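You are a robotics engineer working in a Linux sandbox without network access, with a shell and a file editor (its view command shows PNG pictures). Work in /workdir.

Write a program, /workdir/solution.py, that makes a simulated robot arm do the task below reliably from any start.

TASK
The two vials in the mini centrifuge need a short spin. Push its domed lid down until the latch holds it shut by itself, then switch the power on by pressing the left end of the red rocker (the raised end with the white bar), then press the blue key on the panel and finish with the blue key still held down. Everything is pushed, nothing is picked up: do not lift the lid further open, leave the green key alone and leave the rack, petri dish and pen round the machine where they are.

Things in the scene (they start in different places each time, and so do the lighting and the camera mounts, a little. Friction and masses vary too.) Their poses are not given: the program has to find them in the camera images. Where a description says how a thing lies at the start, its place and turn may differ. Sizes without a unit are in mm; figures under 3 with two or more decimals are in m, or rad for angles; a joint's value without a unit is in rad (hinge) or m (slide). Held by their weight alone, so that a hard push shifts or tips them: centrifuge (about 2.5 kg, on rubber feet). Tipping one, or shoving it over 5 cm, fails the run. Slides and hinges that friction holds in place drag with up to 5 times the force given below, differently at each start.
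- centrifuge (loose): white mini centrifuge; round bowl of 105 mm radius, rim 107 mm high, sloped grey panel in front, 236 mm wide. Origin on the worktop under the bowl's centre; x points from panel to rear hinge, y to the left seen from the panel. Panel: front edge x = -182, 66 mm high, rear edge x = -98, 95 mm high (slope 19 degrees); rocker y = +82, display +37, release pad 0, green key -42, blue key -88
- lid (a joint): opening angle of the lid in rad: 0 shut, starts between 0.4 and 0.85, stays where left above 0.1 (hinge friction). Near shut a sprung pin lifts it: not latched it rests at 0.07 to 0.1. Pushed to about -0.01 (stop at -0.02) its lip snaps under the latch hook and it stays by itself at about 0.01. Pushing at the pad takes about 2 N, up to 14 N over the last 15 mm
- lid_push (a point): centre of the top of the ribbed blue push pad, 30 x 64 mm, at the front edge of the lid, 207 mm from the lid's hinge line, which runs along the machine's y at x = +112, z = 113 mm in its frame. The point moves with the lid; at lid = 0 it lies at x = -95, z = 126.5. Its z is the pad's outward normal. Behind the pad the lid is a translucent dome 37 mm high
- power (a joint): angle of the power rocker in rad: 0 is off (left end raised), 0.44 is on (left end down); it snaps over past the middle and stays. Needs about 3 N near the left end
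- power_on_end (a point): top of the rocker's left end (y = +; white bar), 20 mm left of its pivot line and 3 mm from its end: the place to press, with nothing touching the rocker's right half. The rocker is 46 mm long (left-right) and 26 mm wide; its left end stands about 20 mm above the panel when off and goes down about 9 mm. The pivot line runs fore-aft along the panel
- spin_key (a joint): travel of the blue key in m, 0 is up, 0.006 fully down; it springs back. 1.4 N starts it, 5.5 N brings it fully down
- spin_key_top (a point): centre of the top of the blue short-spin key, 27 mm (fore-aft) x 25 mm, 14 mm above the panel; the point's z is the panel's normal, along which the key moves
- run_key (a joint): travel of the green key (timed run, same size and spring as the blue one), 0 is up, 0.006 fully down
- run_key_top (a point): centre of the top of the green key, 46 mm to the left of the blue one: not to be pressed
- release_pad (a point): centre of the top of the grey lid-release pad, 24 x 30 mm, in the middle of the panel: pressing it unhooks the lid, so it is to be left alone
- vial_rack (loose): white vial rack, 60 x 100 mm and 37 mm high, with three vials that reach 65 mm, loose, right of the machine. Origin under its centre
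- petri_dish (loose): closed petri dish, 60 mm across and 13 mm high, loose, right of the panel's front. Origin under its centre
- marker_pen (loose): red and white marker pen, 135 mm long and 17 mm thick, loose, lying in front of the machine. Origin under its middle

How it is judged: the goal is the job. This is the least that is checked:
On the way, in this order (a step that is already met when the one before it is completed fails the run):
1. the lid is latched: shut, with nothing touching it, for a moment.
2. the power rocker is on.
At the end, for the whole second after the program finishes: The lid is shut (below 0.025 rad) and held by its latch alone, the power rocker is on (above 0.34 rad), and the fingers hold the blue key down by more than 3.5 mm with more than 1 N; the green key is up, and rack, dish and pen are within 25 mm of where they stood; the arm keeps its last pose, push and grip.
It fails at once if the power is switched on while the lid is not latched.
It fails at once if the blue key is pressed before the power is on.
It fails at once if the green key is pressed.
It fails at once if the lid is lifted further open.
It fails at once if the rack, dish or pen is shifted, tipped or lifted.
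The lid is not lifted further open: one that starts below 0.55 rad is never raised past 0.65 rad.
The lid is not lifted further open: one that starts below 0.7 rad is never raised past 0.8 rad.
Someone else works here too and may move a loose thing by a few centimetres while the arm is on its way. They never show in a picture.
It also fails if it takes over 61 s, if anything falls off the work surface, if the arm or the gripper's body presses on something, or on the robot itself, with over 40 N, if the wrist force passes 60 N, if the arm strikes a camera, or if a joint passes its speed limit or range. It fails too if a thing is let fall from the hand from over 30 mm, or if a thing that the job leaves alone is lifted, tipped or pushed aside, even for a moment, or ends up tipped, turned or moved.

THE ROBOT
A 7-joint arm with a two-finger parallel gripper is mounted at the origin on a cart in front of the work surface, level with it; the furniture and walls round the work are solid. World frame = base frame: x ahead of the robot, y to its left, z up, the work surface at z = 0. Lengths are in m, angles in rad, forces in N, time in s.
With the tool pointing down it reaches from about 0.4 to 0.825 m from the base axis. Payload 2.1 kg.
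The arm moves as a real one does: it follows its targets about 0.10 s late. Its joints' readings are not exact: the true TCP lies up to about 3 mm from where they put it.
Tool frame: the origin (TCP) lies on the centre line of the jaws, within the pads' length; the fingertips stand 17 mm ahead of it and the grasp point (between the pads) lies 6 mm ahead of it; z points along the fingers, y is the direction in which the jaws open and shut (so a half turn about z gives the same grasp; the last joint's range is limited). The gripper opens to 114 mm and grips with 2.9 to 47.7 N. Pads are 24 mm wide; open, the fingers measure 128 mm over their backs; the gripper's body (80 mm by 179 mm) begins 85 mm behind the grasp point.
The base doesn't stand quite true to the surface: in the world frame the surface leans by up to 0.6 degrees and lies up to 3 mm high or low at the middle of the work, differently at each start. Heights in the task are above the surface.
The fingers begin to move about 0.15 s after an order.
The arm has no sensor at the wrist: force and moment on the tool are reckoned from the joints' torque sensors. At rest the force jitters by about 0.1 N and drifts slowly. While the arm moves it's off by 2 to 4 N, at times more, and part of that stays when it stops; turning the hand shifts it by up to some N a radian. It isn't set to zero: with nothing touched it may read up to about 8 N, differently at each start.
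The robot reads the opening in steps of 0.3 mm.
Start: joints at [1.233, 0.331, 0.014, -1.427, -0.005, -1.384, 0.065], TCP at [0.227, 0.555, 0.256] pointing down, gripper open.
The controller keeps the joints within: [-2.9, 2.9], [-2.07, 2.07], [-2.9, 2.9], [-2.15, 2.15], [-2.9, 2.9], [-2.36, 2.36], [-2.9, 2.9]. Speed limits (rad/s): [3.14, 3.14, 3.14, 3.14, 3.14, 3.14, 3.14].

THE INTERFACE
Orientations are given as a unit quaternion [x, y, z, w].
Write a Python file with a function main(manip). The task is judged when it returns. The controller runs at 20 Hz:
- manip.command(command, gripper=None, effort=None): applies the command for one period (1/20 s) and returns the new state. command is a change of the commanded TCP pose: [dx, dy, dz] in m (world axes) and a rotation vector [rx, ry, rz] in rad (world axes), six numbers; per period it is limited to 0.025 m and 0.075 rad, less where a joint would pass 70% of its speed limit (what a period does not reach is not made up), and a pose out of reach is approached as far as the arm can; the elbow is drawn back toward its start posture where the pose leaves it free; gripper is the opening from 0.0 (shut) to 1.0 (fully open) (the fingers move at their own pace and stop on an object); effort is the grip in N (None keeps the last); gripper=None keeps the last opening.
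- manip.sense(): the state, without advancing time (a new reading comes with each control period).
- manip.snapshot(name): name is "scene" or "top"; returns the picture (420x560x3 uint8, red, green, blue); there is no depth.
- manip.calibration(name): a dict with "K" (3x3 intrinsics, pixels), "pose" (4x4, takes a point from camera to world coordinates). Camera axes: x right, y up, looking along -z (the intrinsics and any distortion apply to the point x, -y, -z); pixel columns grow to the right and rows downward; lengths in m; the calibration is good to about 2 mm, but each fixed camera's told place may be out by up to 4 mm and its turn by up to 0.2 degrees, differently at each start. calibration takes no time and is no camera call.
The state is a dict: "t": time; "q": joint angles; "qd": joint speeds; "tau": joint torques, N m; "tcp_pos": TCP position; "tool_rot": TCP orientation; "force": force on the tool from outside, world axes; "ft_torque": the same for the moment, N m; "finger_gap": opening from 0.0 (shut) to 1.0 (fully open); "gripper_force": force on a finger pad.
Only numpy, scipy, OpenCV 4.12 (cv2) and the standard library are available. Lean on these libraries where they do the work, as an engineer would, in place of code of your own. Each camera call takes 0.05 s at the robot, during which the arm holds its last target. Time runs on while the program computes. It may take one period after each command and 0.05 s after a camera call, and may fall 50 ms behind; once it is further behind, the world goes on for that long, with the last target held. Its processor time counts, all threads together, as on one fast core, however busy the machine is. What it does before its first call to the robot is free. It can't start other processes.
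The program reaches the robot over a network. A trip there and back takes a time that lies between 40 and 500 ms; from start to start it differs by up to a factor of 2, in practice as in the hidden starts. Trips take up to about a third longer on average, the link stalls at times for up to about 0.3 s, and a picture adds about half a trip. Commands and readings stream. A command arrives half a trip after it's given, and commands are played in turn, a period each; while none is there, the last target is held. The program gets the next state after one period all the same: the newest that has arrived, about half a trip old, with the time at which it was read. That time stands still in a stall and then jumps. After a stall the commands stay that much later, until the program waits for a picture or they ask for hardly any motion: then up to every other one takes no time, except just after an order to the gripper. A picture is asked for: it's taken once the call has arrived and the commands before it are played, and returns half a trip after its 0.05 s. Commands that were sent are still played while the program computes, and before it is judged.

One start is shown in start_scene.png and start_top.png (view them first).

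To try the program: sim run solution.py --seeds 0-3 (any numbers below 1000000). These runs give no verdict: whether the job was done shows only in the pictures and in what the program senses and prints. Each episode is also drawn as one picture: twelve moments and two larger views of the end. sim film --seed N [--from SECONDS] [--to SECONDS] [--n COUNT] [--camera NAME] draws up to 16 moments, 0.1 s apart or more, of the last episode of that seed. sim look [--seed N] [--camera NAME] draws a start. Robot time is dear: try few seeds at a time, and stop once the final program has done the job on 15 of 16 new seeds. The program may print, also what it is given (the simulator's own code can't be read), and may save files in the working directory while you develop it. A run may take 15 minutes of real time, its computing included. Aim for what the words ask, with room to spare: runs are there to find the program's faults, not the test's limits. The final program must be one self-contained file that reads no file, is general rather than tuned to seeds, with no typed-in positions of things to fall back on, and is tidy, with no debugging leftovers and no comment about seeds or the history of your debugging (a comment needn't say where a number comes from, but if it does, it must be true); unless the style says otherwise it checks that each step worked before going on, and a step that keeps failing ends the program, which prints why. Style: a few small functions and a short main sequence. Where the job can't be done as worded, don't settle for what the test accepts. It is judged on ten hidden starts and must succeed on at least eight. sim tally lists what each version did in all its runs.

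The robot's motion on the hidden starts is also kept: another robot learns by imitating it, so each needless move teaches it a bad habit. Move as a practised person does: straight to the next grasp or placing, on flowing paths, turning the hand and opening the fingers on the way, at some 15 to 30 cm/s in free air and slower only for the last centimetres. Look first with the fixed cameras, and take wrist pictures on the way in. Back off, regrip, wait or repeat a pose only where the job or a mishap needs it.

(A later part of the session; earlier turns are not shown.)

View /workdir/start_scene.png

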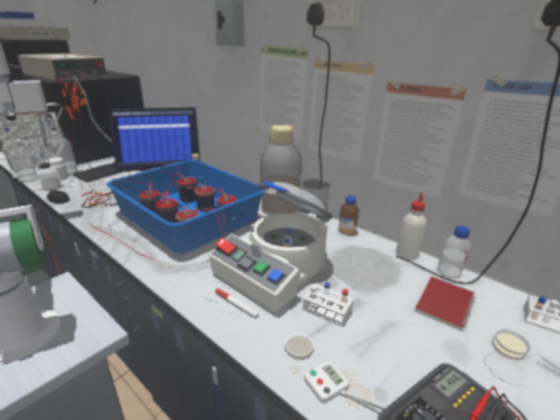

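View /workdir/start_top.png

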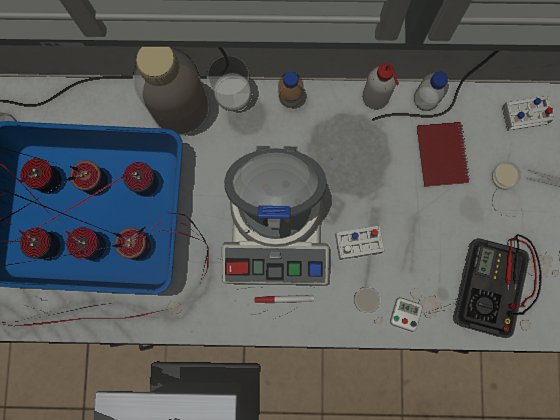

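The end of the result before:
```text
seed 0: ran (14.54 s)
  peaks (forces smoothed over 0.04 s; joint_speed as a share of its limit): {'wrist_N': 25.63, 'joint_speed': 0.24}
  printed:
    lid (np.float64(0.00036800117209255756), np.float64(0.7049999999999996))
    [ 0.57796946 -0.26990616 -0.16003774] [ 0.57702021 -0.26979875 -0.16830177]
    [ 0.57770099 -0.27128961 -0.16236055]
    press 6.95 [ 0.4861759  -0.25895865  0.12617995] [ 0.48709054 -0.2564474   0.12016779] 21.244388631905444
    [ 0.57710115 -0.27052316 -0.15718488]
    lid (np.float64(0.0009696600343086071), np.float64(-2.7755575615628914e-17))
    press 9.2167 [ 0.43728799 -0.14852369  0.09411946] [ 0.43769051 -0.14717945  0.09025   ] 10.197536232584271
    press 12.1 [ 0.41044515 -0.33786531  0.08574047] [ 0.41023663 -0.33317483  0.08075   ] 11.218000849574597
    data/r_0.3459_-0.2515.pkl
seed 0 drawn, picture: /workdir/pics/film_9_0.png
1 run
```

View /workdir/pics/film_9_0.png

```bash
cd /workdir; cat > lg.py <<'E'
import pickle,sys,numpy as np,cv2
from scipy.spatial.transform import Rotation as R
np.set_printoptions(precision=1,suppress=True,linewidth=200)
L=pickle.load(open(sys.argv[1],"rb"));c=np.zeros(3)
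p0=L["s"][0][1]["tcp_pos"]
ims=[i[1] for i in L["im"]]
for i,(cmd,s) in enumerate(L["s"]):
    c=c+cmd[:3]
    if i in ims: print("--pic")
    if i>=int(sys.argv[2]):print(i,"%.2f"%s["t"],(c+p0)*1e3-[0,0,17],s["tcp_pos"]*1e3-[0,0,17],s["force"],"%.2f"%s["finger_gap"],R.from_quat(s["tool_rot"]).apply([0,0,1000])[:2],"q4 %.2f"%s["q"][3])
I=[cv2.resize(im[130:330,160:380],None,fx=3,fy=3,interpolation=cv2.INTER_CUBIC) for n,_,im in L["im"][1:7]]
cv2.imwrite("pics/L.png",np.vstack([np.hstack(I[:3]),np.hstack(I[3:])])[...,::-1])
E
python3 lg.py data/r_0.3459_-0.2515.pkl 0
```

View /workdir/pics/L.png

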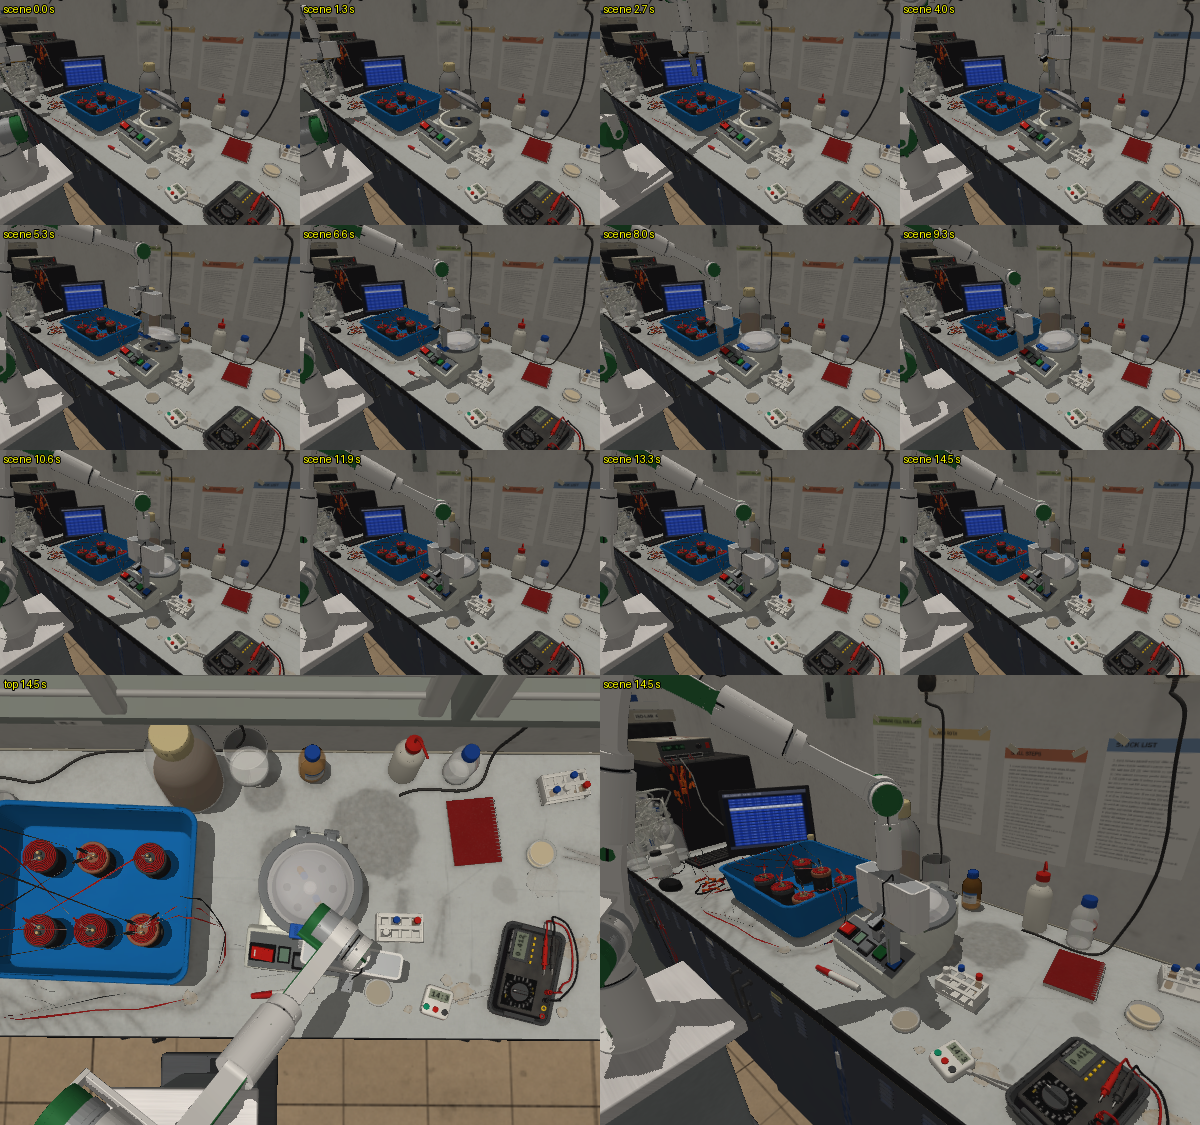

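```text
--pic
0 0.27 [226.1 556.8 238.5] [225.9 557.3 238.4] [ 1.9  1.4 -2.7] 1.00 [0.  3.7] q4 -1.43
1 0.38 [226.6 555.5 238.9] [225.9 557.3 238.4] [ 1.9  1.3 -2.6] 1.00 [0.  3.7] q4 -1.43
2 0.43 [227.4 553.4 239.4] [225.9 557.3 238.4] [ 1.9  1.3 -2.9] 1.00 [0.  3.8] q4 -1.43
3 0.47 [228.5 550.5 240.1] [225.9 557.3 238.6] [ 1.3  1.2 -3.5] 1.00 [0.1 4. ] q4 -1.43
4 0.52 [230.  546.7 241. ] [225.9 557.2 239.2] [ 1.7  1.5 -4.2] 1.00 [0.5 5. ] q4 -1.43
5 0.57 [231.7 542.2 242.2] [226.1 556.6 240.6] [ 1.4  2.4 -4.5] 0.97 [1.3 6.4] q4 -1.43
6 0.62 [233.8 537.  243.4] [227.  554.4 241.6] [ 1.5  2.5 -4.2] 0.93 [1.5 6.7] q4 -1.43
7 0.68 [236.1 531.  244.8] [229.3 549.2 242.4] [-0.3  4.4 -4.7] 0.85 [1.6 5.3] q4 -1.44
8 0.72 [238.6 524.3 246.4] [230.7 546.  242.9] [ 1.1  4.6 -5.4] 0.81 [1.5 4.5] q4 -1.44
9 0.78 [241.5 517.  248. ] [233.2 539.8 243.9] [-0.4  4.4 -3.9] 0.74 [1.2 3.4] q4 -1.45
10 0.83 [244.6 509.  249.8] [236.1 532.7 245.2] [ 0.5  4.1 -1.5] 0.68 [1.  2.6] q4 -1.46
11 0.87 [247.9 500.4 251.7] [237.9 528.2 246.1] [ 1.4  2.4 -3.5] 0.63 [0.9 2.2] q4 -1.47
12 0.92 [251.5 491.1 253.6] [240.8 521.1 247.6] [ 1.8  2.7 -4.4] 0.58 [0.8 1.7] q4 -1.48
13 0.97 [255.3 481.3 255.7] [244.4 512.  249.5] [ 1.7  4.2 -3.6] 0.51 [0.7 1.3] q4 -1.49
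14 1.01 [259.3 470.9 257.8] [246.5 506.4 250.6] [ 1.9  3.5 -4.3] 0.47 [0.6 1.1] q4 -1.50
15 1.07 [263.5 460.  260. ] [250.6 496.  252.8] [ 1.9  2.7 -3.4] 0.40 [0.5 0.8] q4 -1.51
16 1.12 [267.9 448.5 262.1] [254.3 486.5 254.7] [ 1.3  3.8 -5. ] 0.34 [0.4 0.6] q4 -1.53
17 1.18 [272.5 436.6 264.4] [259.5 473.  257.5] [ 2.2  4.5 -3.9] 0.26 [0.3 0.5] q4 -1.54
18 1.22 [277.3 424.2 266.6] [262.3 465.9 258.9] [ 4.   3.  -4.4] 0.22 [0.3 0.4] q4 -1.55
19 1.27 [282.3 411.3 268.9] [267.3 452.9 261.4] [ 2.   2.9 -1.9] 0.15 [0.2 0.3] q4 -1.57
20 1.32 [287.4 398.  271.2] [271.8 441.2 263.6] [ 1.9  2.7 -3.1] 0.09 [0.2 0.2] q4 -1.58
21 1.38 [292.7 384.4 273.5] [277.3 427.  266.2] [ 3.6  5.1 -5.6] 0.03 [0.2 0.2] q4 -1.60
22 1.43 [298.1 370.3 275.8] [281.4 416.5 268.2] [ 3.2  3.3 -3.7] 0.01 [0.2 0.2] q4 -1.61
23 1.48 [303.7 355.9 278. ] [286.3 403.5 270.5] [ 1.8  3.1 -4.4] 0.01 [-0.1  0.4] q4 -1.62
24 1.52 [309.3 341.2 280.3] [290.5 392.4 272.4] [ 2.9  3.  -2.6] 0.01 [-0.4  0.7] q4 -1.63
25 1.58 [315.1 326.2 282.5] [297.5 374.1 275.5] [ 4.8  3.3 -3.8] 0.01 [-0.8  1. ] q4 -1.65
26 1.63 [321.  310.9 284.7] [303.1 359.8 277.8] [ 4.3  1.7 -3.3] 0.01 [-0.7  1. ] q4 -1.66
27 1.68 [327.  295.4 286.9] [307.8 347.6 279.6] [ 2.6  2.8 -3.6] 0.01 [-0.6  0.8] q4 -1.66
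28 1.73 [333.1 279.6 289. ] [313.6 332.8 281.8] [ 3.7  3.2 -4.7] 0.01 [-0.6  0.6] q4 -1.67
29 1.77 [339.3 263.6 291. ] [318.5 320.2 283.6] [ 4.3  2.7 -5.3] 0.01 [-0.6  0.5] q4 -1.68
30 1.83 [345.5 247.5 293.1] [326.4 299.6 286.5] [ 3.7  2.9 -3.9] 0.01 [-0.7  0.5] q4 -1.69
31 1.88 [351.8 231.2 295. ] [331.4 286.6 288.3] [ 4.9  2.6 -4.9] 0.01 [-0.7  0.5] q4 -1.70
32 1.93 [358.2 214.7 296.9] [338.5 268.1 290.8] [ 4.8  2.4 -2.9] 0.01 [-0.7  0.5] q4 -1.70
33 1.97 [364.6 198.2 298.8] [342.7 257.4 292.1] [ 5.4  2.7 -4. ] 0.01 [-0.7  0.6] q4 -1.71
34 2.03 [371.  181.6 300.5] [351.  235.8 294.8] [ 5.1  2.1 -3.9] 0.01 [-0.8  0.6] q4 -1.71
35 2.08 [377.4 164.9 302.2] [356.2 222.1 296.4] [ 3.8  1.1 -3.3] 0.01 [-0.8  0.7] q4 -1.71
36 2.12 [383.9 148.2 303.9] [362.6 205.6 298.3] [ 4.4  1.4 -5.5] 0.01 [-0.8  0.8] q4 -1.71
37 2.17 [390.3 131.5 305.4] [368.7 188.6 299.6] [ 5.   1.5 -3.9] 0.01 [-1.7  0.3] q4 -1.71
38 2.23 [396.8 114.8 306.8] [374.4 171.1 300.3] [ 4.6  0.2 -3.8] 0.01 [-3.8 -0.8] q4 -1.71
39 2.27 [403.2  98.1 308.2] [380.4 153.3 301.1] [ 3.7  1.1 -3.5] 0.01 [-5.6 -1.4] q4 -1.71
40 2.33 [409.6  81.5 309.5] [386.6 135.5 303. ] [ 5.7 -0.2 -4.5] 0.01 [-5.5 -0.4] q4 -1.70
41 2.38 [416.   65.  310.7] [394.  114.9 305.2] [ 5.6  1.2 -4.6] 0.01 [-4.6 -0.6] q4 -1.70
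42 2.42 [422.3  48.6 311.8] [399.5 100.8 306.5] [ 6.3 -0.2 -3.3] 0.01 [-3.7  0. ] q4 -1.69
43 2.48 [428.6  32.4 312.8] [405.6  84.2 307.9] [ 6.3 -0.8 -4.4] 0.01 [-3.8  0.2] q4 -1.68
44 2.52 [434.8  16.3 313.7] [411.7  67.8 309.2] [ 6.4 -0.3 -2.3] 0.01 [-3.8  0.4] q4 -1.67
45 2.57 [440.9   0.5 314.4] [416.8  54.3 310.2] [ 8.  -0.3 -3.4] 0.01 [-3.8  0.5] q4 -1.66
46 2.62 [447.  -15.2 315.1] [423.8  35.6 311.5] [ 6.2 -1.2 -4.7] 0.01 [-3.8  0.6] q4 -1.64
47 2.67 [452.9 -30.6 315.7] [429.9  19.8 312.5] [ 6.9  0.1 -3.6] 0.01 [-3.8  0.6] q4 -1.63
48 2.73 [458.8 -45.8 316.2] [437.    2.1 313.5] [ 7.3 -2.2 -4.5] 0.01 [-4.   0.7] q4 -1.61
49 2.77 [464.5 -60.6 316.5] [442.1 -10.  314.1] [ 6.2 -0.  -3.9] 0.01 [-3.9  1. ] q4 -1.60
50 2.83 [470.1 -75.2 316.8] [448.  -24.2 314.7] [ 6.8 -2.4 -2. ] 0.01 [-4.1  1. ] q4 -1.58
51 2.88 [475.6 -89.4 316.9] [454.1 -39.  315.3] [ 8.5 -1.1 -4.2] 0.01 [-4.   1.2] q4 -1.57
52 2.92 [ 481.  -103.2  316.9] [459.7 -54.2 315.8] [ 8.1 -2.  -4.6] 0.01 [-4.2  1. ] q4 -1.55
53 2.98 [ 486.2 -116.7  316.8] [465.3 -69.  316.1] [ 7.8 -0.7 -4.5] 0.01 [-4.1  1. ] q4 -1.53
54 3.02 [ 491.2 -129.7  316.5] [470.8 -83.3 316.4] [ 8.5 -3.4 -4.3] 0.01 [-4.1  1. ] q4 -1.51
55 3.06 [ 496.  -142.3  316.2] [474.5 -92.7 316.5] [10.4 -2.  -4.3] 0.01 [-4.1  1. ] q4 -1.50
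56 3.12 [ 500.7 -154.4  315.7] [ 480.6 -108.7  316.5] [ 7.6 -2.7 -4.2] 0.01 [-4.2  1. ] q4 -1.47
57 3.17 [ 505.2 -166.   315.2] [ 486.5 -124.2  316.4] [ 7.1 -2.3 -2.8] 0.01 [-4.1  1.1] q4 -1.45
58 3.23 [ 509.5 -177.1  314.5] [ 491.1 -137.9  316.3] [ 7.6 -4.1 -1. ] 0.01 [-4.2  0.4] q4 -1.43
59 3.28 [ 513.6 -187.6  313.7] [ 496.3 -153.1  316. ] [ 7.6 -2.8 -3.7] 0.01 [-4.1  0.1] q4 -1.41
60 3.33 [ 517.4 -197.6  312.8] [ 500.5 -165.6  315.5] [ 8.1 -3.1 -3.5] 0.01 [-4.1  0. ] q4 -1.39
61 3.38 [ 521.  -207.   311.8] [ 504.6 -177.6  314.9] [ 9.  -3.4 -2.9] 0.01 [-4.2 -0.4] q4 -1.38
62 3.42 [ 524.4 -215.7  310.8] [ 507.9 -186.6  314.4] [ 7.5 -4.8 -4.2] 0.01 [-4.3 -0.3] q4 -1.36
63 3.47 [ 527.5 -223.8  309.6] [ 511.3 -195.1  313.7] [ 6.3 -1.8 -2.2] 0.01 [-4.2 -0.2] q4 -1.35
64 3.52 [ 530.4 -231.3  308.5] [ 515.6 -206.5  312.7] [ 8.2 -3.2 -3.9] 0.01 [-4.3 -0.3] q4 -1.33
65 3.58 [ 533.  -238.   307.3] [ 519.1 -215.6  311.7] [ 7.3 -3.9 -4.1] 0.01 [-4.4 -0.4] q4 -1.31
66 3.62 [ 535.3 -244.   306.1] [ 521.8 -222.8  310.9] [ 7.8 -6.6 -5.3] 0.01 [-4.5 -0.4] q4 -1.30
67 3.67 [ 537.4 -249.3  304.9] [ 525.3 -232.   309.6] [ 6.9 -3.4 -3.2] 0.01 [-4.5 -0.5] q4 -1.29
68 3.73 [ 539.1 -253.8  303.8] [ 528.  -239.1  308.4] [ 7.9 -5.  -4.6] 0.01 [-4.6 -0.6] q4 -1.27
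69 3.77 [ 540.5 -257.5  302.8] [ 530.  -244.6  307.4] [ 8.1 -6.  -2.9] 0.01 [-4.7 -0.6] q4 -1.27
70 3.83 [ 541.7 -260.4  302. ] [ 532.9 -252.2  305.9] [ 8.  -5.5 -2.7] 0.01 [-4.8 -0.6] q4 -1.25
71 3.87 [ 542.5 -262.5  301.4] [ 534.1 -255.5  305.1] [ 6.9 -5.1 -3.8] 0.01 [-4.8 -0.5] q4 -1.25
72 3.92 [ 543.  -263.8  301. ] [ 536.7 -260.1  304. ] [ 6.4 -4.1 -3.3] 0.01 [-4.1 -0. ] q4 -1.24
73 3.98 [ 543.1 -264.2  300.8] [ 538.7 -262.9  303. ] [ 7.5 -5.  -3.7] 0.01 [-3.9  0.2] q4 -1.23
--pic
74 4.21 [ 543.2 -264.3  300.3] [ 543.5 -266.6  301.2] [ 7.9 -4.3 -3.6] 0.01 [-4.   0.1] q4 -1.22
75 4.26 [ 543.2 -264.3  298.7] [ 543.9 -266.4  301.1] [ 8.9 -5.6 -3.4] 0.01 [-3.8 -0.2] q4 -1.22
76 4.29 [ 543.2 -264.4  296.1] [ 544.2 -266.1  301. ] [ 8.2 -5.4 -3.6] 0.01 [-4.  -0.4] q4 -1.22
77 4.35 [ 543.2 -264.6  292.7] [ 545.3 -265.6  300.4] [ 6.8 -6.6 -5.4] 0.01 [-4.1 -0.8] q4 -1.22
78 4.40 [ 543.2 -264.8  288.4] [ 546.8 -265.5  299.1] [ 6.4 -6.6 -4.1] 0.01 [-2.4 -2.5] q4 -1.23
79 4.46 [ 543.2 -265.   283.3] [ 547.7 -264.8  295.6] [ 9.5 -6.5 -2.3] 0.01 [-2.2 -1.7] q4 -1.23
80 4.49 [ 543.2 -265.2  277.6] [ 547.4 -265.1  293.5] [ 9.2 -6.4 -1.2] 0.01 [-3.4 -1.7] q4 -1.24
81 4.53 [ 543.2 -265.5  271.2] [ 547.  -265.6  290.7] [ 8.6 -6.6 -0.9] 0.01 [-3.6 -1.9] q4 -1.24
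82 4.59 [ 542.3 -265.5  264.7] [ 546.5 -266.2  285.7] [ 8.  -6.3 -1.9] 0.01 [-3.6 -1.8] q4 -1.26
83 4.65 [ 537.5 -264.8  259.2] [ 546.  -266.8  279.5] [ 7.8 -6.8 -2.8] 0.01 [-3.7 -1.6] q4 -1.27
84 4.71 [ 532.7 -264.   253.2] [ 545.5 -267.2  272.5] [ 9.5 -5.8  2.4] 0.01 [-3.8 -1.4] q4 -1.28
85 4.74 [ 527.9 -263.2  246.7] [ 544.7 -267.3  268.8] [ 9.  -6.7  0.7] 0.01 [-3.8 -1.5] q4 -1.29
86 4.81 [ 523.3 -262.4  239.9] [ 540.4 -266.9  261.4] [ 9.  -6.3  1.4] 0.01 [-3.4 -1.7] q4 -1.32
87 4.85 [ 518.8 -261.7  232.7] [ 536.1 -266.2  256.7] [ 9.5 -7.4  0.3] 0.01 [-5.1 -0.9] q4 -1.34
88 4.91 [ 514.5 -261.   225.4] [ 530.4 -265.4  249.6] [ 9.3 -6.4  0.3] 0.01 [-5.4 -0.6] q4 -1.37
89 4.95 [ 510.5 -260.3  217.8] [ 526.3 -264.8  244.2] [ 9.2 -6.5 -0.7] 0.01 [-5.9 -0.4] q4 -1.39
90 5.00 [ 506.8 -259.7  210.1] [ 521.5 -264.1  237.2] [ 8.2 -6.8 -0.4] 0.01 [-6.5 -0.2] q4 -1.41
91 5.06 [ 503.4 -259.2  202.4] [ 516.1 -263.3  228.8] [10.5 -7.5  0.5] 0.01 [-7.2  0.1] q4 -1.44
92 5.09 [ 500.4 -258.7  194.7] [ 513.3 -262.8  223.8] [ 8.2 -6.6 -0.1] 0.01 [-7.5  0.2] q4 -1.46
93 5.15 [ 497.7 -258.3  187.3] [ 508.6 -262.1  214.9] [ 6.6 -7.2  1.1] 0.01 [-8.   0.3] q4 -1.48
94 5.21 [ 495.4 -257.9  180. ] [ 504.3 -261.5  205.9] [ 7.5 -6.9  1. ] 0.01 [-8.4  0.5] q4 -1.51
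95 5.25 [ 493.5 -257.6  173.1] [ 501.6 -261.1  199.5] [ 7.7 -8.1 -0.2] 0.01 [-8.6  0.7] q4 -1.53
96 5.30 [ 491.8 -257.3  166.5] [ 498.6 -260.7  191.8] [ 9.7 -4.9 -1.1] 0.01 [-8.9  1. ] q4 -1.55
97 5.35 [ 490.5 -257.1  160.5] [ 496.  -260.3  184.4] [ 7.7 -5.8  1.3] 0.01 [-9.1  1.2] q4 -1.56
98 5.40 [ 489.4 -256.9  155.1] [ 493.9 -259.9  177.3] [ 8.3 -6.8 -0.9] 0.01 [-9.2  1.2] q4 -1.58
99 5.46 [ 488.6 -256.8  150.3] [ 491.8 -259.6  169.9] [ 7.6 -6.6  0. ] 0.01 [-8.4  1.2] q4 -1.60
100 5.51 [ 488.  -256.7  146.3] [ 490.5 -259.4  164.2] [ 8.  -6.6 -1.3] 0.01 [-6.9  0.9] q4 -1.61
101 5.55 [ 487.5 -256.6  143.2] [ 489.7 -259.2  159.9] [ 7.6 -4.8  0.8] 0.01 [-5.7  0.6] q4 -1.62
102 5.59 [ 487.3 -256.5  140.9] [ 488.9 -259.1  155.7] [ 5.6 -5.9  0.4] 0.01 [-5.   0.4] q4 -1.63
103 5.66 [ 487.1 -256.5  139.7] [ 488.  -258.9  149.6] [ 7.1 -6.3  0.2] 0.01 [-4.9  0.4] q4 -1.64
104 5.70 [ 487.1 -256.5  138.9] [ 487.8 -259.   146.5] [ 7.2 -6.7 -1. ] 0.01 [-4.5  0.4] q4 -1.64
105 5.75 [ 487.1 -256.5  138.2] [ 487.5 -259.   143.8] [ 7.  -4.7  4.3] 0.01 [-4.7  0.3] q4 -1.65
106 5.80 [ 487.1 -256.5  137.4] [ 487.4 -259.   142.4] [ 5.1 -3.8  3.6] 0.01 [-4.5  0. ] q4 -1.65
107 5.85 [ 487.1 -256.5  136.7] [ 487.4 -259.   141.5] [ 5.  -2.9  6.8] 0.01 [-4.8 -0.1] q4 -1.65
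108 5.90 [ 487.1 -256.5  135.9] [ 487.4 -259.   140.9] [ 4.2 -4.1  8.1] 0.01 [-5.5 -0.3] q4 -1.65
109 5.94 [ 487.1 -256.5  135.2] [ 487.3 -259.   140.3] [ 4.6 -4.6  7.9] 0.01 [-5.8 -0.4] q4 -1.65
110 6.00 [ 487.1 -256.5  134.4] [ 487.3 -259.1  139.4] [ 4.4 -3.2  9. ] 0.01 [-6.2 -0.3] q4 -1.66
111 6.06 [ 487.1 -256.5  133.7] [ 487.2 -259.1  138.5] [ 3.7 -2.7  9.7] 0.01 [-6.7 -0.2] q4 -1.66
112 6.10 [ 487.1 -256.5  132.9] [ 487.1 -259.   137.9] [ 3.4 -1.8  9.3] 0.01 [-7.  -0.1] q4 -1.66
113 6.15 [ 487.1 -256.5  132.2] [ 487.1 -259.1  137.3] [ 3.6 -2.2 10.6] 0.01 [-7.4 -0.1] q4 -1.66
114 6.20 [ 487.1 -256.5  131.4] [ 487.1 -259.   136.6] [ 3.9 -2.7 12.4] 0.01 [-7.8 -0.2] q4 -1.66
115 6.24 [ 487.1 -256.5  130.7] [ 487.  -259.1  136.1] [ 3.  -3.  13.2] 0.01 [-8.2 -0.3] q4 -1.66
116 6.30 [ 487.1 -256.5  129.9] [ 486.9 -259.   134.7] [ 3.4 -3.5  5.3] 0.01 [-8.6 -1.1] q4 -1.67
117 6.35 [ 487.1 -256.5  129.2] [ 486.7 -258.9  133.2] [ 4.8 -3.3  6.2] 0.01 [-8.2 -0.6] q4 -1.67
118 6.40 [ 487.1 -256.5  128.4] [ 486.6 -258.9  132.3] [ 4.9 -3.7  6.3] 0.01 [-7.9  0.8] q4 -1.67
119 6.45 [ 487.1 -256.5  127.7] [ 486.5 -258.9  131.4] [ 4.6 -3.5  5.7] 0.01 [-7.8  1.2] q4 -1.67
120 6.50 [ 487.1 -256.5  126.9] [ 486.4 -258.9  130.6] [ 3.8 -4.2  6.2] 0.01 [-8.2  0.8] q4 -1.67
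121 6.56 [ 487.1 -256.5  126.2] [ 486.4 -258.9  129.7] [ 3.6 -4.2  5.6] 0.01 [-8.3  1. ] q4 -1.67
122 6.60 [ 487.1 -256.5  125.4] [ 486.3 -258.9  129.1] [ 3.9 -4.2  6.2] 0.01 [-8.4  1. ] q4 -1.68
123 6.64 [ 487.1 -256.5  124.7] [ 486.3 -258.9  128.5] [ 3.6 -3.5  6.2] 0.01 [-8.5  1. ] q4 -1.68
124 6.71 [ 487.1 -256.5  123.9] [ 486.2 -258.8  127.5] [ 4.2 -2.5  5.7] 0.01 [-8.5  1. ] q4 -1.68
125 6.74 [ 487.1 -256.5  123.2] [ 486.2 -258.8  127. ] [ 3.4 -2.6  7. ] 0.01 [-8.6  1.1] q4 -1.68
126 6.79 [ 487.1 -256.5  122.4] [ 486.2 -258.9  126.8] [ 2.2 -2.2  9.7] 0.01 [-8.7  1.1] q4 -1.68
127 6.85 [ 487.1 -256.5  121.7] [ 486.3 -258.9  126.5] [ 1.6 -1.5 12.3] 0.01 [-9.1  0.9] q4 -1.68
128 6.90 [ 487.1 -256.5  120.9] [ 486.3 -258.9  126.3] [ 0.6 -1.  16.2] 0.01 [-9.6  0.5] q4 -1.68
129 6.95 [ 487.1 -256.5  120.2] [ 486.3 -259.   126.2] [-0.1 -0.6 18.1] 0.01 [-9.9 -0.4] q4 -1.68
130 7.00 [ 487.1 -256.4  121.6] [ 486.4 -259.   126.1] [-0.9  0.1 19.6] 0.01 [-10.1  -1.1] q4 -1.68
131 7.05 [ 486.9 -256.1  125.5] [ 486.4 -259.   125.9] [-1.3 -0.1 21.3] 0.01 [-9.6 -0.8] q4 -1.68
132 7.11 [ 486.2 -254.5  131.4] [ 486.4 -259.   125.9] [-1.2  1.1 20.3] 0.01 [-8.2  0.5] q4 -1.68
133 7.16 [ 484.5 -250.7  138.4] [ 486.4 -259.   126.2] [-0.5 -0.6 14.8] 0.01 [-8.1 -0.3] q4 -1.68
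134 7.19 [ 481.7 -244.4  145.2] [ 486.4 -258.9  126.7] [ 1.8 -1.8  6.5] 0.01 [-8.4 -1.3] q4 -1.68
135 7.23 [ 478.  -235.8  151. ] [ 486.2 -258.7  127.6] [ 6.3 -4.4 -4.2] 0.01 [-7.6 -1.3] q4 -1.69
136 7.30 [ 473.5 -225.6  155.4] [ 486.1 -256.7  133.5] [  8.  -10.5  -5.7] 0.01 [-3.3 -3.4] q4 -1.69
137 7.35 [ 468.5 -214.3  158.3] [ 485.4 -251.4  140. ] [ 9.3 -8.4 -3.9] 0.01 [ 0.3 -3.6] q4 -1.69
138 7.41 [ 463.3 -202.5  159.5] [ 481.8 -242.2  147.1] [ 9.5 -8.1 -4.7] 0.01 [ 0.9 -3.2] q4 -1.70
139 7.43 [ 458.1 -190.7  159.3] [ 479.9 -237.6  149.8] [10.3 -9.6 -4.5] 0.01 [ 1.1 -3.2] q4 -1.71
140 7.50 [ 453.  -179.3  157.3] [ 474.1 -223.6  155.1] [10.1 -6.2 -2.2] 0.01 [ 1.8 -2.9] q4 -1.73
141 7.55 [ 448.4 -168.8  153.8] [ 469.2 -211.9  157.3] [ 9.3 -6.2 -3.5] 0.01 [ 1.9 -2.5] q4 -1.75
142 7.60 [ 444.5 -160.   148.6] [ 463.9 -199.7  157.8] [10.6 -7.5 -3.7] 0.01 [ 0.9 -1.9] q4 -1.77
143 7.66 [ 441.6 -153.3  142.1] [ 458.2 -185.4  156.5] [ 9.5 -7.5 -2.9] 0.01 [ 0.4 -1.6] q4 -1.80
144 7.70 [ 439.9 -149.4  135.3] [ 454.3 -175.1  154.1] [ 9.8 -5.5 -3.9] 0.01 [-0.4  0.3] q4 -1.82
145 7.76 [ 439.1 -147.7  129.3] [ 448.1 -164.   148.9] [ 8.7 -6.  -1.7] 0.01 [-4.9  1.2] q4 -1.85
146 7.79 [ 439.  -147.4  125.4] [ 445.9 -159.1  145.1] [ 8.8 -5.7 -2.7] 0.01 [-4.7  1.2] q4 -1.86
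147 7.85 [ 438.9 -147.3  124. ] [ 443.1 -152.7  137.7] [ 9.8 -6.3 -1.9] 0.01 [-5.   1.4] q4 -1.88
--pic
148 8.07 [ 438.9 -147.3  122.9] [ 440.7 -149.1  125. ] [ 8.9 -5.9 -1.9] 0.01 [-2.4 -0.7] q4 -1.91
149 8.11 [ 438.7 -147.3  120.1] [ 441.  -149.2  124.9] [ 9.3 -5.5 -2. ] 0.01 [-1.6 -0.9] q4 -1.91
150 8.17 [ 438.5 -147.3  116.3] [ 441.5 -149.3  124.6] [ 8.5 -5.8 -2. ] 0.01 [ 0.2 -1.5] q4 -1.91
151 8.22 [ 438.2 -147.3  112. ] [ 442.2 -149.6  123.3] [ 7.6 -5.9 -1.2] 0.01 [ 2.1 -2.3] q4 -1.91
152 8.27 [ 438.  -147.3  107.9] [ 442.7 -149.8  120.7] [ 8.  -6.4 -1.9] 0.01 [ 4.2 -3.2] q4 -1.92
153 8.32 [ 437.8 -147.2  104.7] [ 441.7 -149.5  117.7] [ 7.9 -6.3 -0.8] 0.01 [ 1.3 -2.9] q4 -1.92
154 8.36 [ 437.7 -147.2  103. ] [ 441.1 -149.3  114.7] [ 8.7 -7.5 -1.8] 0.01 [-0.2 -2.4] q4 -1.92
155 8.42 [ 437.7 -147.2  102.2] [ 440.6 -149.1  110. ] [ 7.1 -6.3 -2. ] 0.01 [-1.  -2.1] q4 -1.93
156 8.47 [ 437.7 -147.2  101.5] [ 440.3 -149.   106.5] [ 9.6 -6.7 -2.8] 0.01 [-1.4 -1.9] q4 -1.94
157 8.51 [ 437.7 -147.2  100.7] [ 440.1 -148.9  104.7] [10.  -4.5  0.9] 0.01 [-2.  -1.3] q4 -1.94
158 8.56 [ 437.7 -147.2  100. ] [ 439.5 -148.6  103.7] [ 8.7 -4.4  1. ] 0.01 [-4.2 -0.6] q4 -1.94
159 8.62 [ 437.7 -147.2   99.2] [ 439.  -148.4  102.6] [ 8.8 -6.4 -0.3] 0.01 [-5.3  0. ] q4 -1.94
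160 8.67 [ 437.7 -147.2   98.5] [ 439.5 -148.5  101.6] [ 7.7 -5.3 -1.4] 0.01 [-3.6 -0.2] q4 -1.94
161 8.72 [ 437.7 -147.2   97.7] [ 440.9 -148.9  100.6] [ 9.1 -5.6 -1.5] 0.01 [ 0.8 -1.4] q4 -1.94
162 8.75 [ 437.7 -147.2   97. ] [ 440.7 -149.2  100.1] [ 9.3 -5.5 -2.7] 0.01 [ 0.3 -2. ] q4 -1.94
163 8.82 [ 437.7 -147.2   96.2] [ 439.5 -149.3   98.7] [ 8.5 -5.1 -2.1] 0.01 [-2.6 -1.2] q4 -1.94
164 8.86 [ 437.7 -147.2   95.5] [ 439.6 -149.3   98.2] [ 8.9 -5.2 -1. ] 0.01 [-2.3 -1.2] q4 -1.95
165 8.92 [ 437.7 -147.2   94.7] [ 439.8 -149.4   97.4] [ 8.7 -5.5 -0.5] 0.01 [-2.  -1.4] q4 -1.95
166 8.97 [ 437.7 -147.2   94. ] [ 439.5 -149.3   96.9] [ 8.5 -6.3  1.3] 0.01 [-2.9 -1. ] q4 -1.95
167 9.02 [ 437.7 -147.2   93.2] [ 439.2 -149.2   96.5] [ 7.4 -6.2  1.5] 0.01 [-4.1 -0.7] q4 -1.95
168 9.07 [ 437.7 -147.2   92.5] [ 438.3 -149.    95.8] [ 7.5 -7.2  1.6] 0.01 [-6.8 -0. ] q4 -1.95
169 9.12 [ 437.7 -147.2   91.7] [ 437.8 -148.9   95. ] [ 6.5 -5.5  4.2] 0.01 [-8.1  0.6] q4 -1.95
170 9.17 [ 437.7 -147.2   91. ] [ 437.6 -148.7   94.6] [ 6.4 -4.7  6. ] 0.01 [-8.6  0.9] q4 -1.95
171 9.22 [ 437.7 -147.2   90.2] [ 437.4 -148.5   94.1] [ 5.4 -4.7  8.2] 0.01 [-9.1  1.3] q4 -1.95
172 9.27 [ 437.7 -147.3   91.3] [ 437.2 -148.2   93.6] [ 4.8 -3.6 10.4] 0.01 [-9.8  2. ] q4 -1.95
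173 9.32 [ 437.6 -147.5   94.2] [ 436.8 -147.8   92.8] [ 4.8 -2.7 10.6] 0.01 [-11.    2.9] q4 -1.95
174 9.37 [ 437.5 -148.6   98.8] [ 436.5 -147.4   92.2] [ 6.1 -2.1  8.5] 0.01 [-11.7   3.5] q4 -1.95
175 9.42 [ 437.1 -151.2  104.5] [ 436.7 -147.2   92.2] [ 5.7 -3.   7.5] 0.01 [-11.2   3.7] q4 -1.95
176 9.45 [ 436.4 -155.8  110.7] [ 437.  -147.2   92.4] [ 7.1 -3.3  5.6] 0.01 [-10.6   3.5] q4 -1.95
177 9.45 [ 435.5 -162.4  116.7] [ 437.  -147.2   92.4] [ 7.1 -3.3  5.6] 0.01 [-10.6   3.5] q4 -1.95
178 9.57 [ 434.2 -170.8  122.1] [ 437.  -150.8   99.3] [ 7.1 -4.6 -4.4] 0.01 [-9.5  2. ] q4 -1.94
179 9.61 [ 432.8 -180.7  126.8] [ 436.1 -153.1  102.9] [ 8.3 -6.4 -4.7] 0.01 [-11.5   2.1] q4 -1.94
180 9.67 [ 431.1 -191.6  130.8] [ 435.  -158.9  109.8] [ 7.6 -6.7 -3.4] 0.01 [-12.7   2.7] q4 -1.93
181 9.72 [ 429.4 -203.4  134. ] [ 434.4 -166.5  116. ] [ 8.7 -4.9 -5.4] 0.01 [-11.5   2. ] q4 -1.91
182 9.78 [ 427.6 -215.8  136.6] [ 433.7 -177.7  122.3] [ 8.4 -6.  -4.2] 0.01 [-8.8  0.3] q4 -1.90
183 9.82 [ 425.7 -228.5  138.5] [ 433.4 -186.7  126.4] [ 9.7 -3.9 -3.3] 0.01 [-4.9 -0.9] q4 -1.89
184 9.87 [ 423.8 -241.4  139.7] [ 432.2 -198.2  131.2] [ 7.8 -4.7 -4.6] 0.01 [-2.4 -1.8] q4 -1.88
185 9.93 [ 421.9 -254.3  140.3] [ 430.1 -212.4  135. ] [ 8.8 -5.4 -2.2] 0.01 [-1.6 -2.2] q4 -1.86
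186 9.97 [ 420.  -266.9  140.2] [ 428.5 -222.9  137.1] [ 7.3 -6.4 -3.9] 0.01 [-1.3 -2.3] q4 -1.85
187 10.02 [ 418.2 -279.1  139.5] [ 426.5 -235.7  138.8] [ 7.  -4.4 -4.3] 0.01 [-1.2 -2.5] q4 -1.84
188 10.07 [ 416.5 -290.7  138.2] [ 424.6 -248.6  139.8] [ 9.8 -5.1 -3.9] 0.01 [-1.2 -2.6] q4 -1.82
189 10.11 [ 414.9 -301.4  136.2] [ 422.9 -259.3  140.2] [ 7.9 -4.1 -1.6] 0.01 [-1.3 -2.7] q4 -1.81
190 10.16 [ 413.5 -311.1  133.6] [ 421.  -271.9  140. ] [ 8.6 -5.1 -3.4] 0.01 [-1.4 -2.8] q4 -1.80
191 10.22 [ 412.3 -319.3  130.3] [ 418.8 -286.   139. ] [ 8.7 -6.4 -4.3] 0.01 [-1.4 -2.9] q4 -1.79
192 10.28 [ 411.3 -325.9  126.4] [ 416.3 -299.2  137.1] [ 9.2 -7.1 -3.5] 0.01 [-2.4 -2.4] q4 -1.77
193 10.31 [ 410.7 -330.4  122. ] [ 414.8 -306.4  135.6] [ 8.6 -5.6 -1.9] 0.01 [-2.6 -2.3] q4 -1.77
194 10.36 [ 410.3 -332.6  117.9] [ 412.7 -316.6  132.8] [ 8.  -7.1 -1.4] 0.01 [-3.1 -3.1] q4 -1.76
195 10.42 [ 410.3 -333.1  115. ] [ 411.3 -325.4  128.8] [ 9.  -5.4 -2.7] 0.01 [-2.8 -2.8] q4 -1.75
196 10.47 [ 410.2 -333.2  114. ] [ 409.8 -332.3  124.1] [ 9.4 -4.2 -3.2] 0.01 [-3.6 -3. ] q4 -1.75
--pic
197 10.68 [ 410.2 -333.2  112.9] [ 412.3 -337.1  115.7] [ 9.  -6.6 -2.1] 0.01 [-0.7 -3.1] q4 -1.75
198 10.74 [ 410.2 -333.2  110.2] [ 412.8 -336.6  115.6] [ 8.1 -6.3 -1.7] 0.01 [-0.5 -3.1] q4 -1.75
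199 10.78 [ 410.2 -333.2  106.6] [ 413.1 -336.2  115.5] [ 7.2 -6.4 -1.3] 0.01 [-0.5 -3. ] q4 -1.75
200 10.83 [ 410.2 -333.2  102.8] [ 413.6 -335.4  114.4] [ 7.6 -6.5 -0.7] 0.01 [-0.4 -2.7] q4 -1.75
201 10.89 [ 410.2 -333.2   99.7] [ 414.1 -334.4  111.7] [ 8.4 -5.8 -1.3] 0.01 [-0.2 -1.9] q4 -1.76
202 10.93 [ 410.2 -333.2   98. ] [ 413.9 -334.3  108.8] [ 8.  -6.  -4.1] 0.01 [-0.8 -1.6] q4 -1.76
203 10.99 [ 410.2 -333.2   97.2] [ 413.3 -334.3  104.4] [ 9.7 -5.9 -3.7] 0.01 [-2.  -1.1] q4 -1.77
204 11.04 [ 410.2 -333.2   96.5] [ 412.8 -334.3  101.1] [ 8.7 -6.8 -2.8] 0.01 [-3.  -0.6] q4 -1.77
205 11.09 [ 410.2 -333.2   95.7] [ 412.4 -334.4   98.9] [ 7.7 -6.7 -3.3] 0.01 [-3.6 -0.3] q4 -1.77
206 11.14 [ 410.2 -333.2   95. ] [ 412.3 -334.6   97.6] [ 7.  -6.9 -2.2] 0.01 [-3.6 -0.4] q4 -1.77
207 11.19 [ 410.2 -333.2   94.2] [ 412.3 -334.6   97.1] [ 7.4 -6.3 -2. ] 0.01 [-3.6 -0.1] q4 -1.78
208 11.24 [ 410.2 -333.2   93.5] [ 412.4 -334.7   96.5] [ 7.2 -6.5 -1.9] 0.01 [-3.  -0.1] q4 -1.78
209 11.29 [ 410.2 -333.2   92.7] [ 412.4 -334.7   95.9] [ 6.4 -6.5 -1.5] 0.01 [-3.  -0.2] q4 -1.78
210 11.34 [ 410.2 -333.2   92. ] [ 412.4 -334.8   95.2] [ 6.6 -5.5 -1.4] 0.01 [-2.9 -0.3] q4 -1.78
211 11.39 [ 410.2 -333.2   91.2] [ 412.4 -334.9   94.5] [ 7.2 -5.3 -0.1] 0.01 [-2.8 -0.3] q4 -1.78
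212 11.43 [ 410.2 -333.2   90.5] [ 412.3 -334.9   93.9] [ 8.  -5.2 -0.4] 0.01 [-3.  -0.3] q4 -1.78
213 11.48 [ 410.2 -333.2   89.7] [ 411.9 -334.8   93.2] [ 7.9 -5.7 -0.5] 0.01 [-4.   0.2] q4 -1.78
214 11.54 [ 410.2 -333.2   89. ] [ 411.3 -334.7   92.2] [ 8.9 -5.   1. ] 0.01 [-5.4  0.8] q4 -1.78
215 11.58 [ 410.2 -333.2   88.2] [ 411.3 -334.7   91.6] [ 9.  -4.6  1. ] 0.01 [-5.2  0.8] q4 -1.78
216 11.62 [ 410.2 -333.2   87.5] [ 411.6 -334.8   91. ] [ 8.3 -4.5  2.4] 0.01 [-4.5  0.6] q4 -1.78
217 11.69 [ 410.2 -333.2   86.7] [ 411.9 -334.9   90.1] [ 8.8 -4.9  3.1] 0.01 [-3.8  0.1] q4 -1.79
218 11.73 [ 410.2 -333.2   86. ] [ 411.9 -334.9   89.5] [ 9.6 -5.2  3.1] 0.01 [-3.8 -0.1] q4 -1.79
219 11.79 [ 410.2 -333.2   85.2] [ 411.5 -335.1   88.8] [ 9.1 -4.8  3.9] 0.01 [-4.7 -0.2] q4 -1.79
220 11.85 [ 410.2 -333.2   84.5] [ 411.1 -335.6   88.1] [ 8.8 -5.5  3.9] 0.01 [-5.2 -0.9] q4 -1.79
221 11.90 [ 410.2 -333.2   83.7] [ 410.8 -336.1   87.5] [ 9.8 -5.5  4.1] 0.01 [-5.4 -1.6] q4 -1.79
222 11.95 [ 410.2 -333.2   83. ] [ 410.5 -336.6   86.9] [10.  -5.2  4.5] 0.01 [-5.5 -2.2] q4 -1.79
223 11.99 [ 410.2 -333.2   82.2] [ 410.2 -337.    86.3] [ 9.2 -5.5  4.1] 0.01 [-5.4 -2.4] q4 -1.79
224 12.03 [ 410.2 -333.2   81.5] [ 410.1 -337.3   85.9] [ 8.9 -5.2  6.6] 0.01 [-4.9 -1.8] q4 -1.79
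225 12.10 [ 410.2 -333.2   80.7] [ 410.5 -337.8   85.7] [ 8.  -5.3  9.2] 0.01 [-4.  -3.4] q4 -1.79
226 12.14 [ 410.2 -333.2   80.7] [ 410.6 -337.9   85.6] [ 7.7 -4.6 11.2] 0.01 [-4.3 -3.8] q4 -1.79
227 12.19 [ 410.2 -333.2   80.7] [ 410.7 -338.1   85.5] [ 7.4 -4.  12.4] 0.01 [-4.4 -4.9] q4 -1.79
228 12.24 [ 410.2 -333.2   80.7] [ 411.  -338.5   85.4] [ 6.7 -3.3 14.3] 0.01 [-4.7 -7. ] q4 -1.79
229 12.28 [ 410.2 -333.2   80.7] [ 411.1 -338.7   85.4] [ 5.8 -3.  14.6] 0.01 [-4.4 -7.6] q4 -1.79
230 12.34 [ 410.2 -333.2   80.7] [ 411.3 -339.    85.4] [ 5.8 -2.4 15.5] 0.01 [-4.1 -8.3] q4 -1.79
231 12.38 [ 410.2 -333.2   80.7] [ 411.4 -339.2   85.4] [ 5.5 -2.7 16.1] 0.01 [-4.1 -8.8] q4 -1.79
232 12.44 [ 410.2 -333.2   80.7] [ 411.5 -339.3   85.3] [ 5.5 -2.3 16.1] 0.01 [-4.3 -8.9] q4 -1.79
233 12.49 [ 410.2 -333.2   80.7] [ 411.5 -339.3   85.3] [ 6.  -2.4 16.8] 0.01 [-4.5 -8.9] q4 -1.79
234 12.53 [ 410.2 -333.2   80.7] [ 411.6 -339.4   85.3] [ 5.9 -2.1 17. ] 0.01 [-4.7 -8.9] q4 -1.79
235 12.60 [ 410.2 -333.2   80.7] [ 411.6 -339.4   85.2] [ 6.2 -2.  17.9] 0.01 [-4.8 -8.9] q4 -1.79
236 12.64 [ 410.2 -333.2   80.7] [ 411.6 -339.5   85.2] [ 5.8 -1.9 18.5] 0.01 [-5. -9.] q4 -1.79
237 12.69 [ 410.2 -333.2   80.7] [ 411.7 -339.5   85.2] [ 5.7 -1.8 18.7] 0.01 [-5.2 -9. ] q4 -1.79
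238 12.74 [ 410.2 -333.2   80.7] [ 411.7 -339.5   85.2] [ 6.  -1.8 18.7] 0.01 [-5.2 -9.1] q4 -1.79
239 12.78 [ 410.2 -333.2   80.7] [ 411.7 -339.5   85.2] [ 5.9 -1.5 18.6] 0.01 [-5.3 -9. ] q4 -1.79
240 12.84 [ 410.2 -333.2   80.7] [ 411.7 -339.5   85.2] [ 6.2 -1.7 18.7] 0.01 [-5.3 -9. ] q4 -1.79
241 12.90 [ 410.2 -333.2   80.7] [ 411.7 -339.5   85.2] [ 6.2 -1.6 18.8] 0.01 [-5.3 -9. ] q4 -1.79
```

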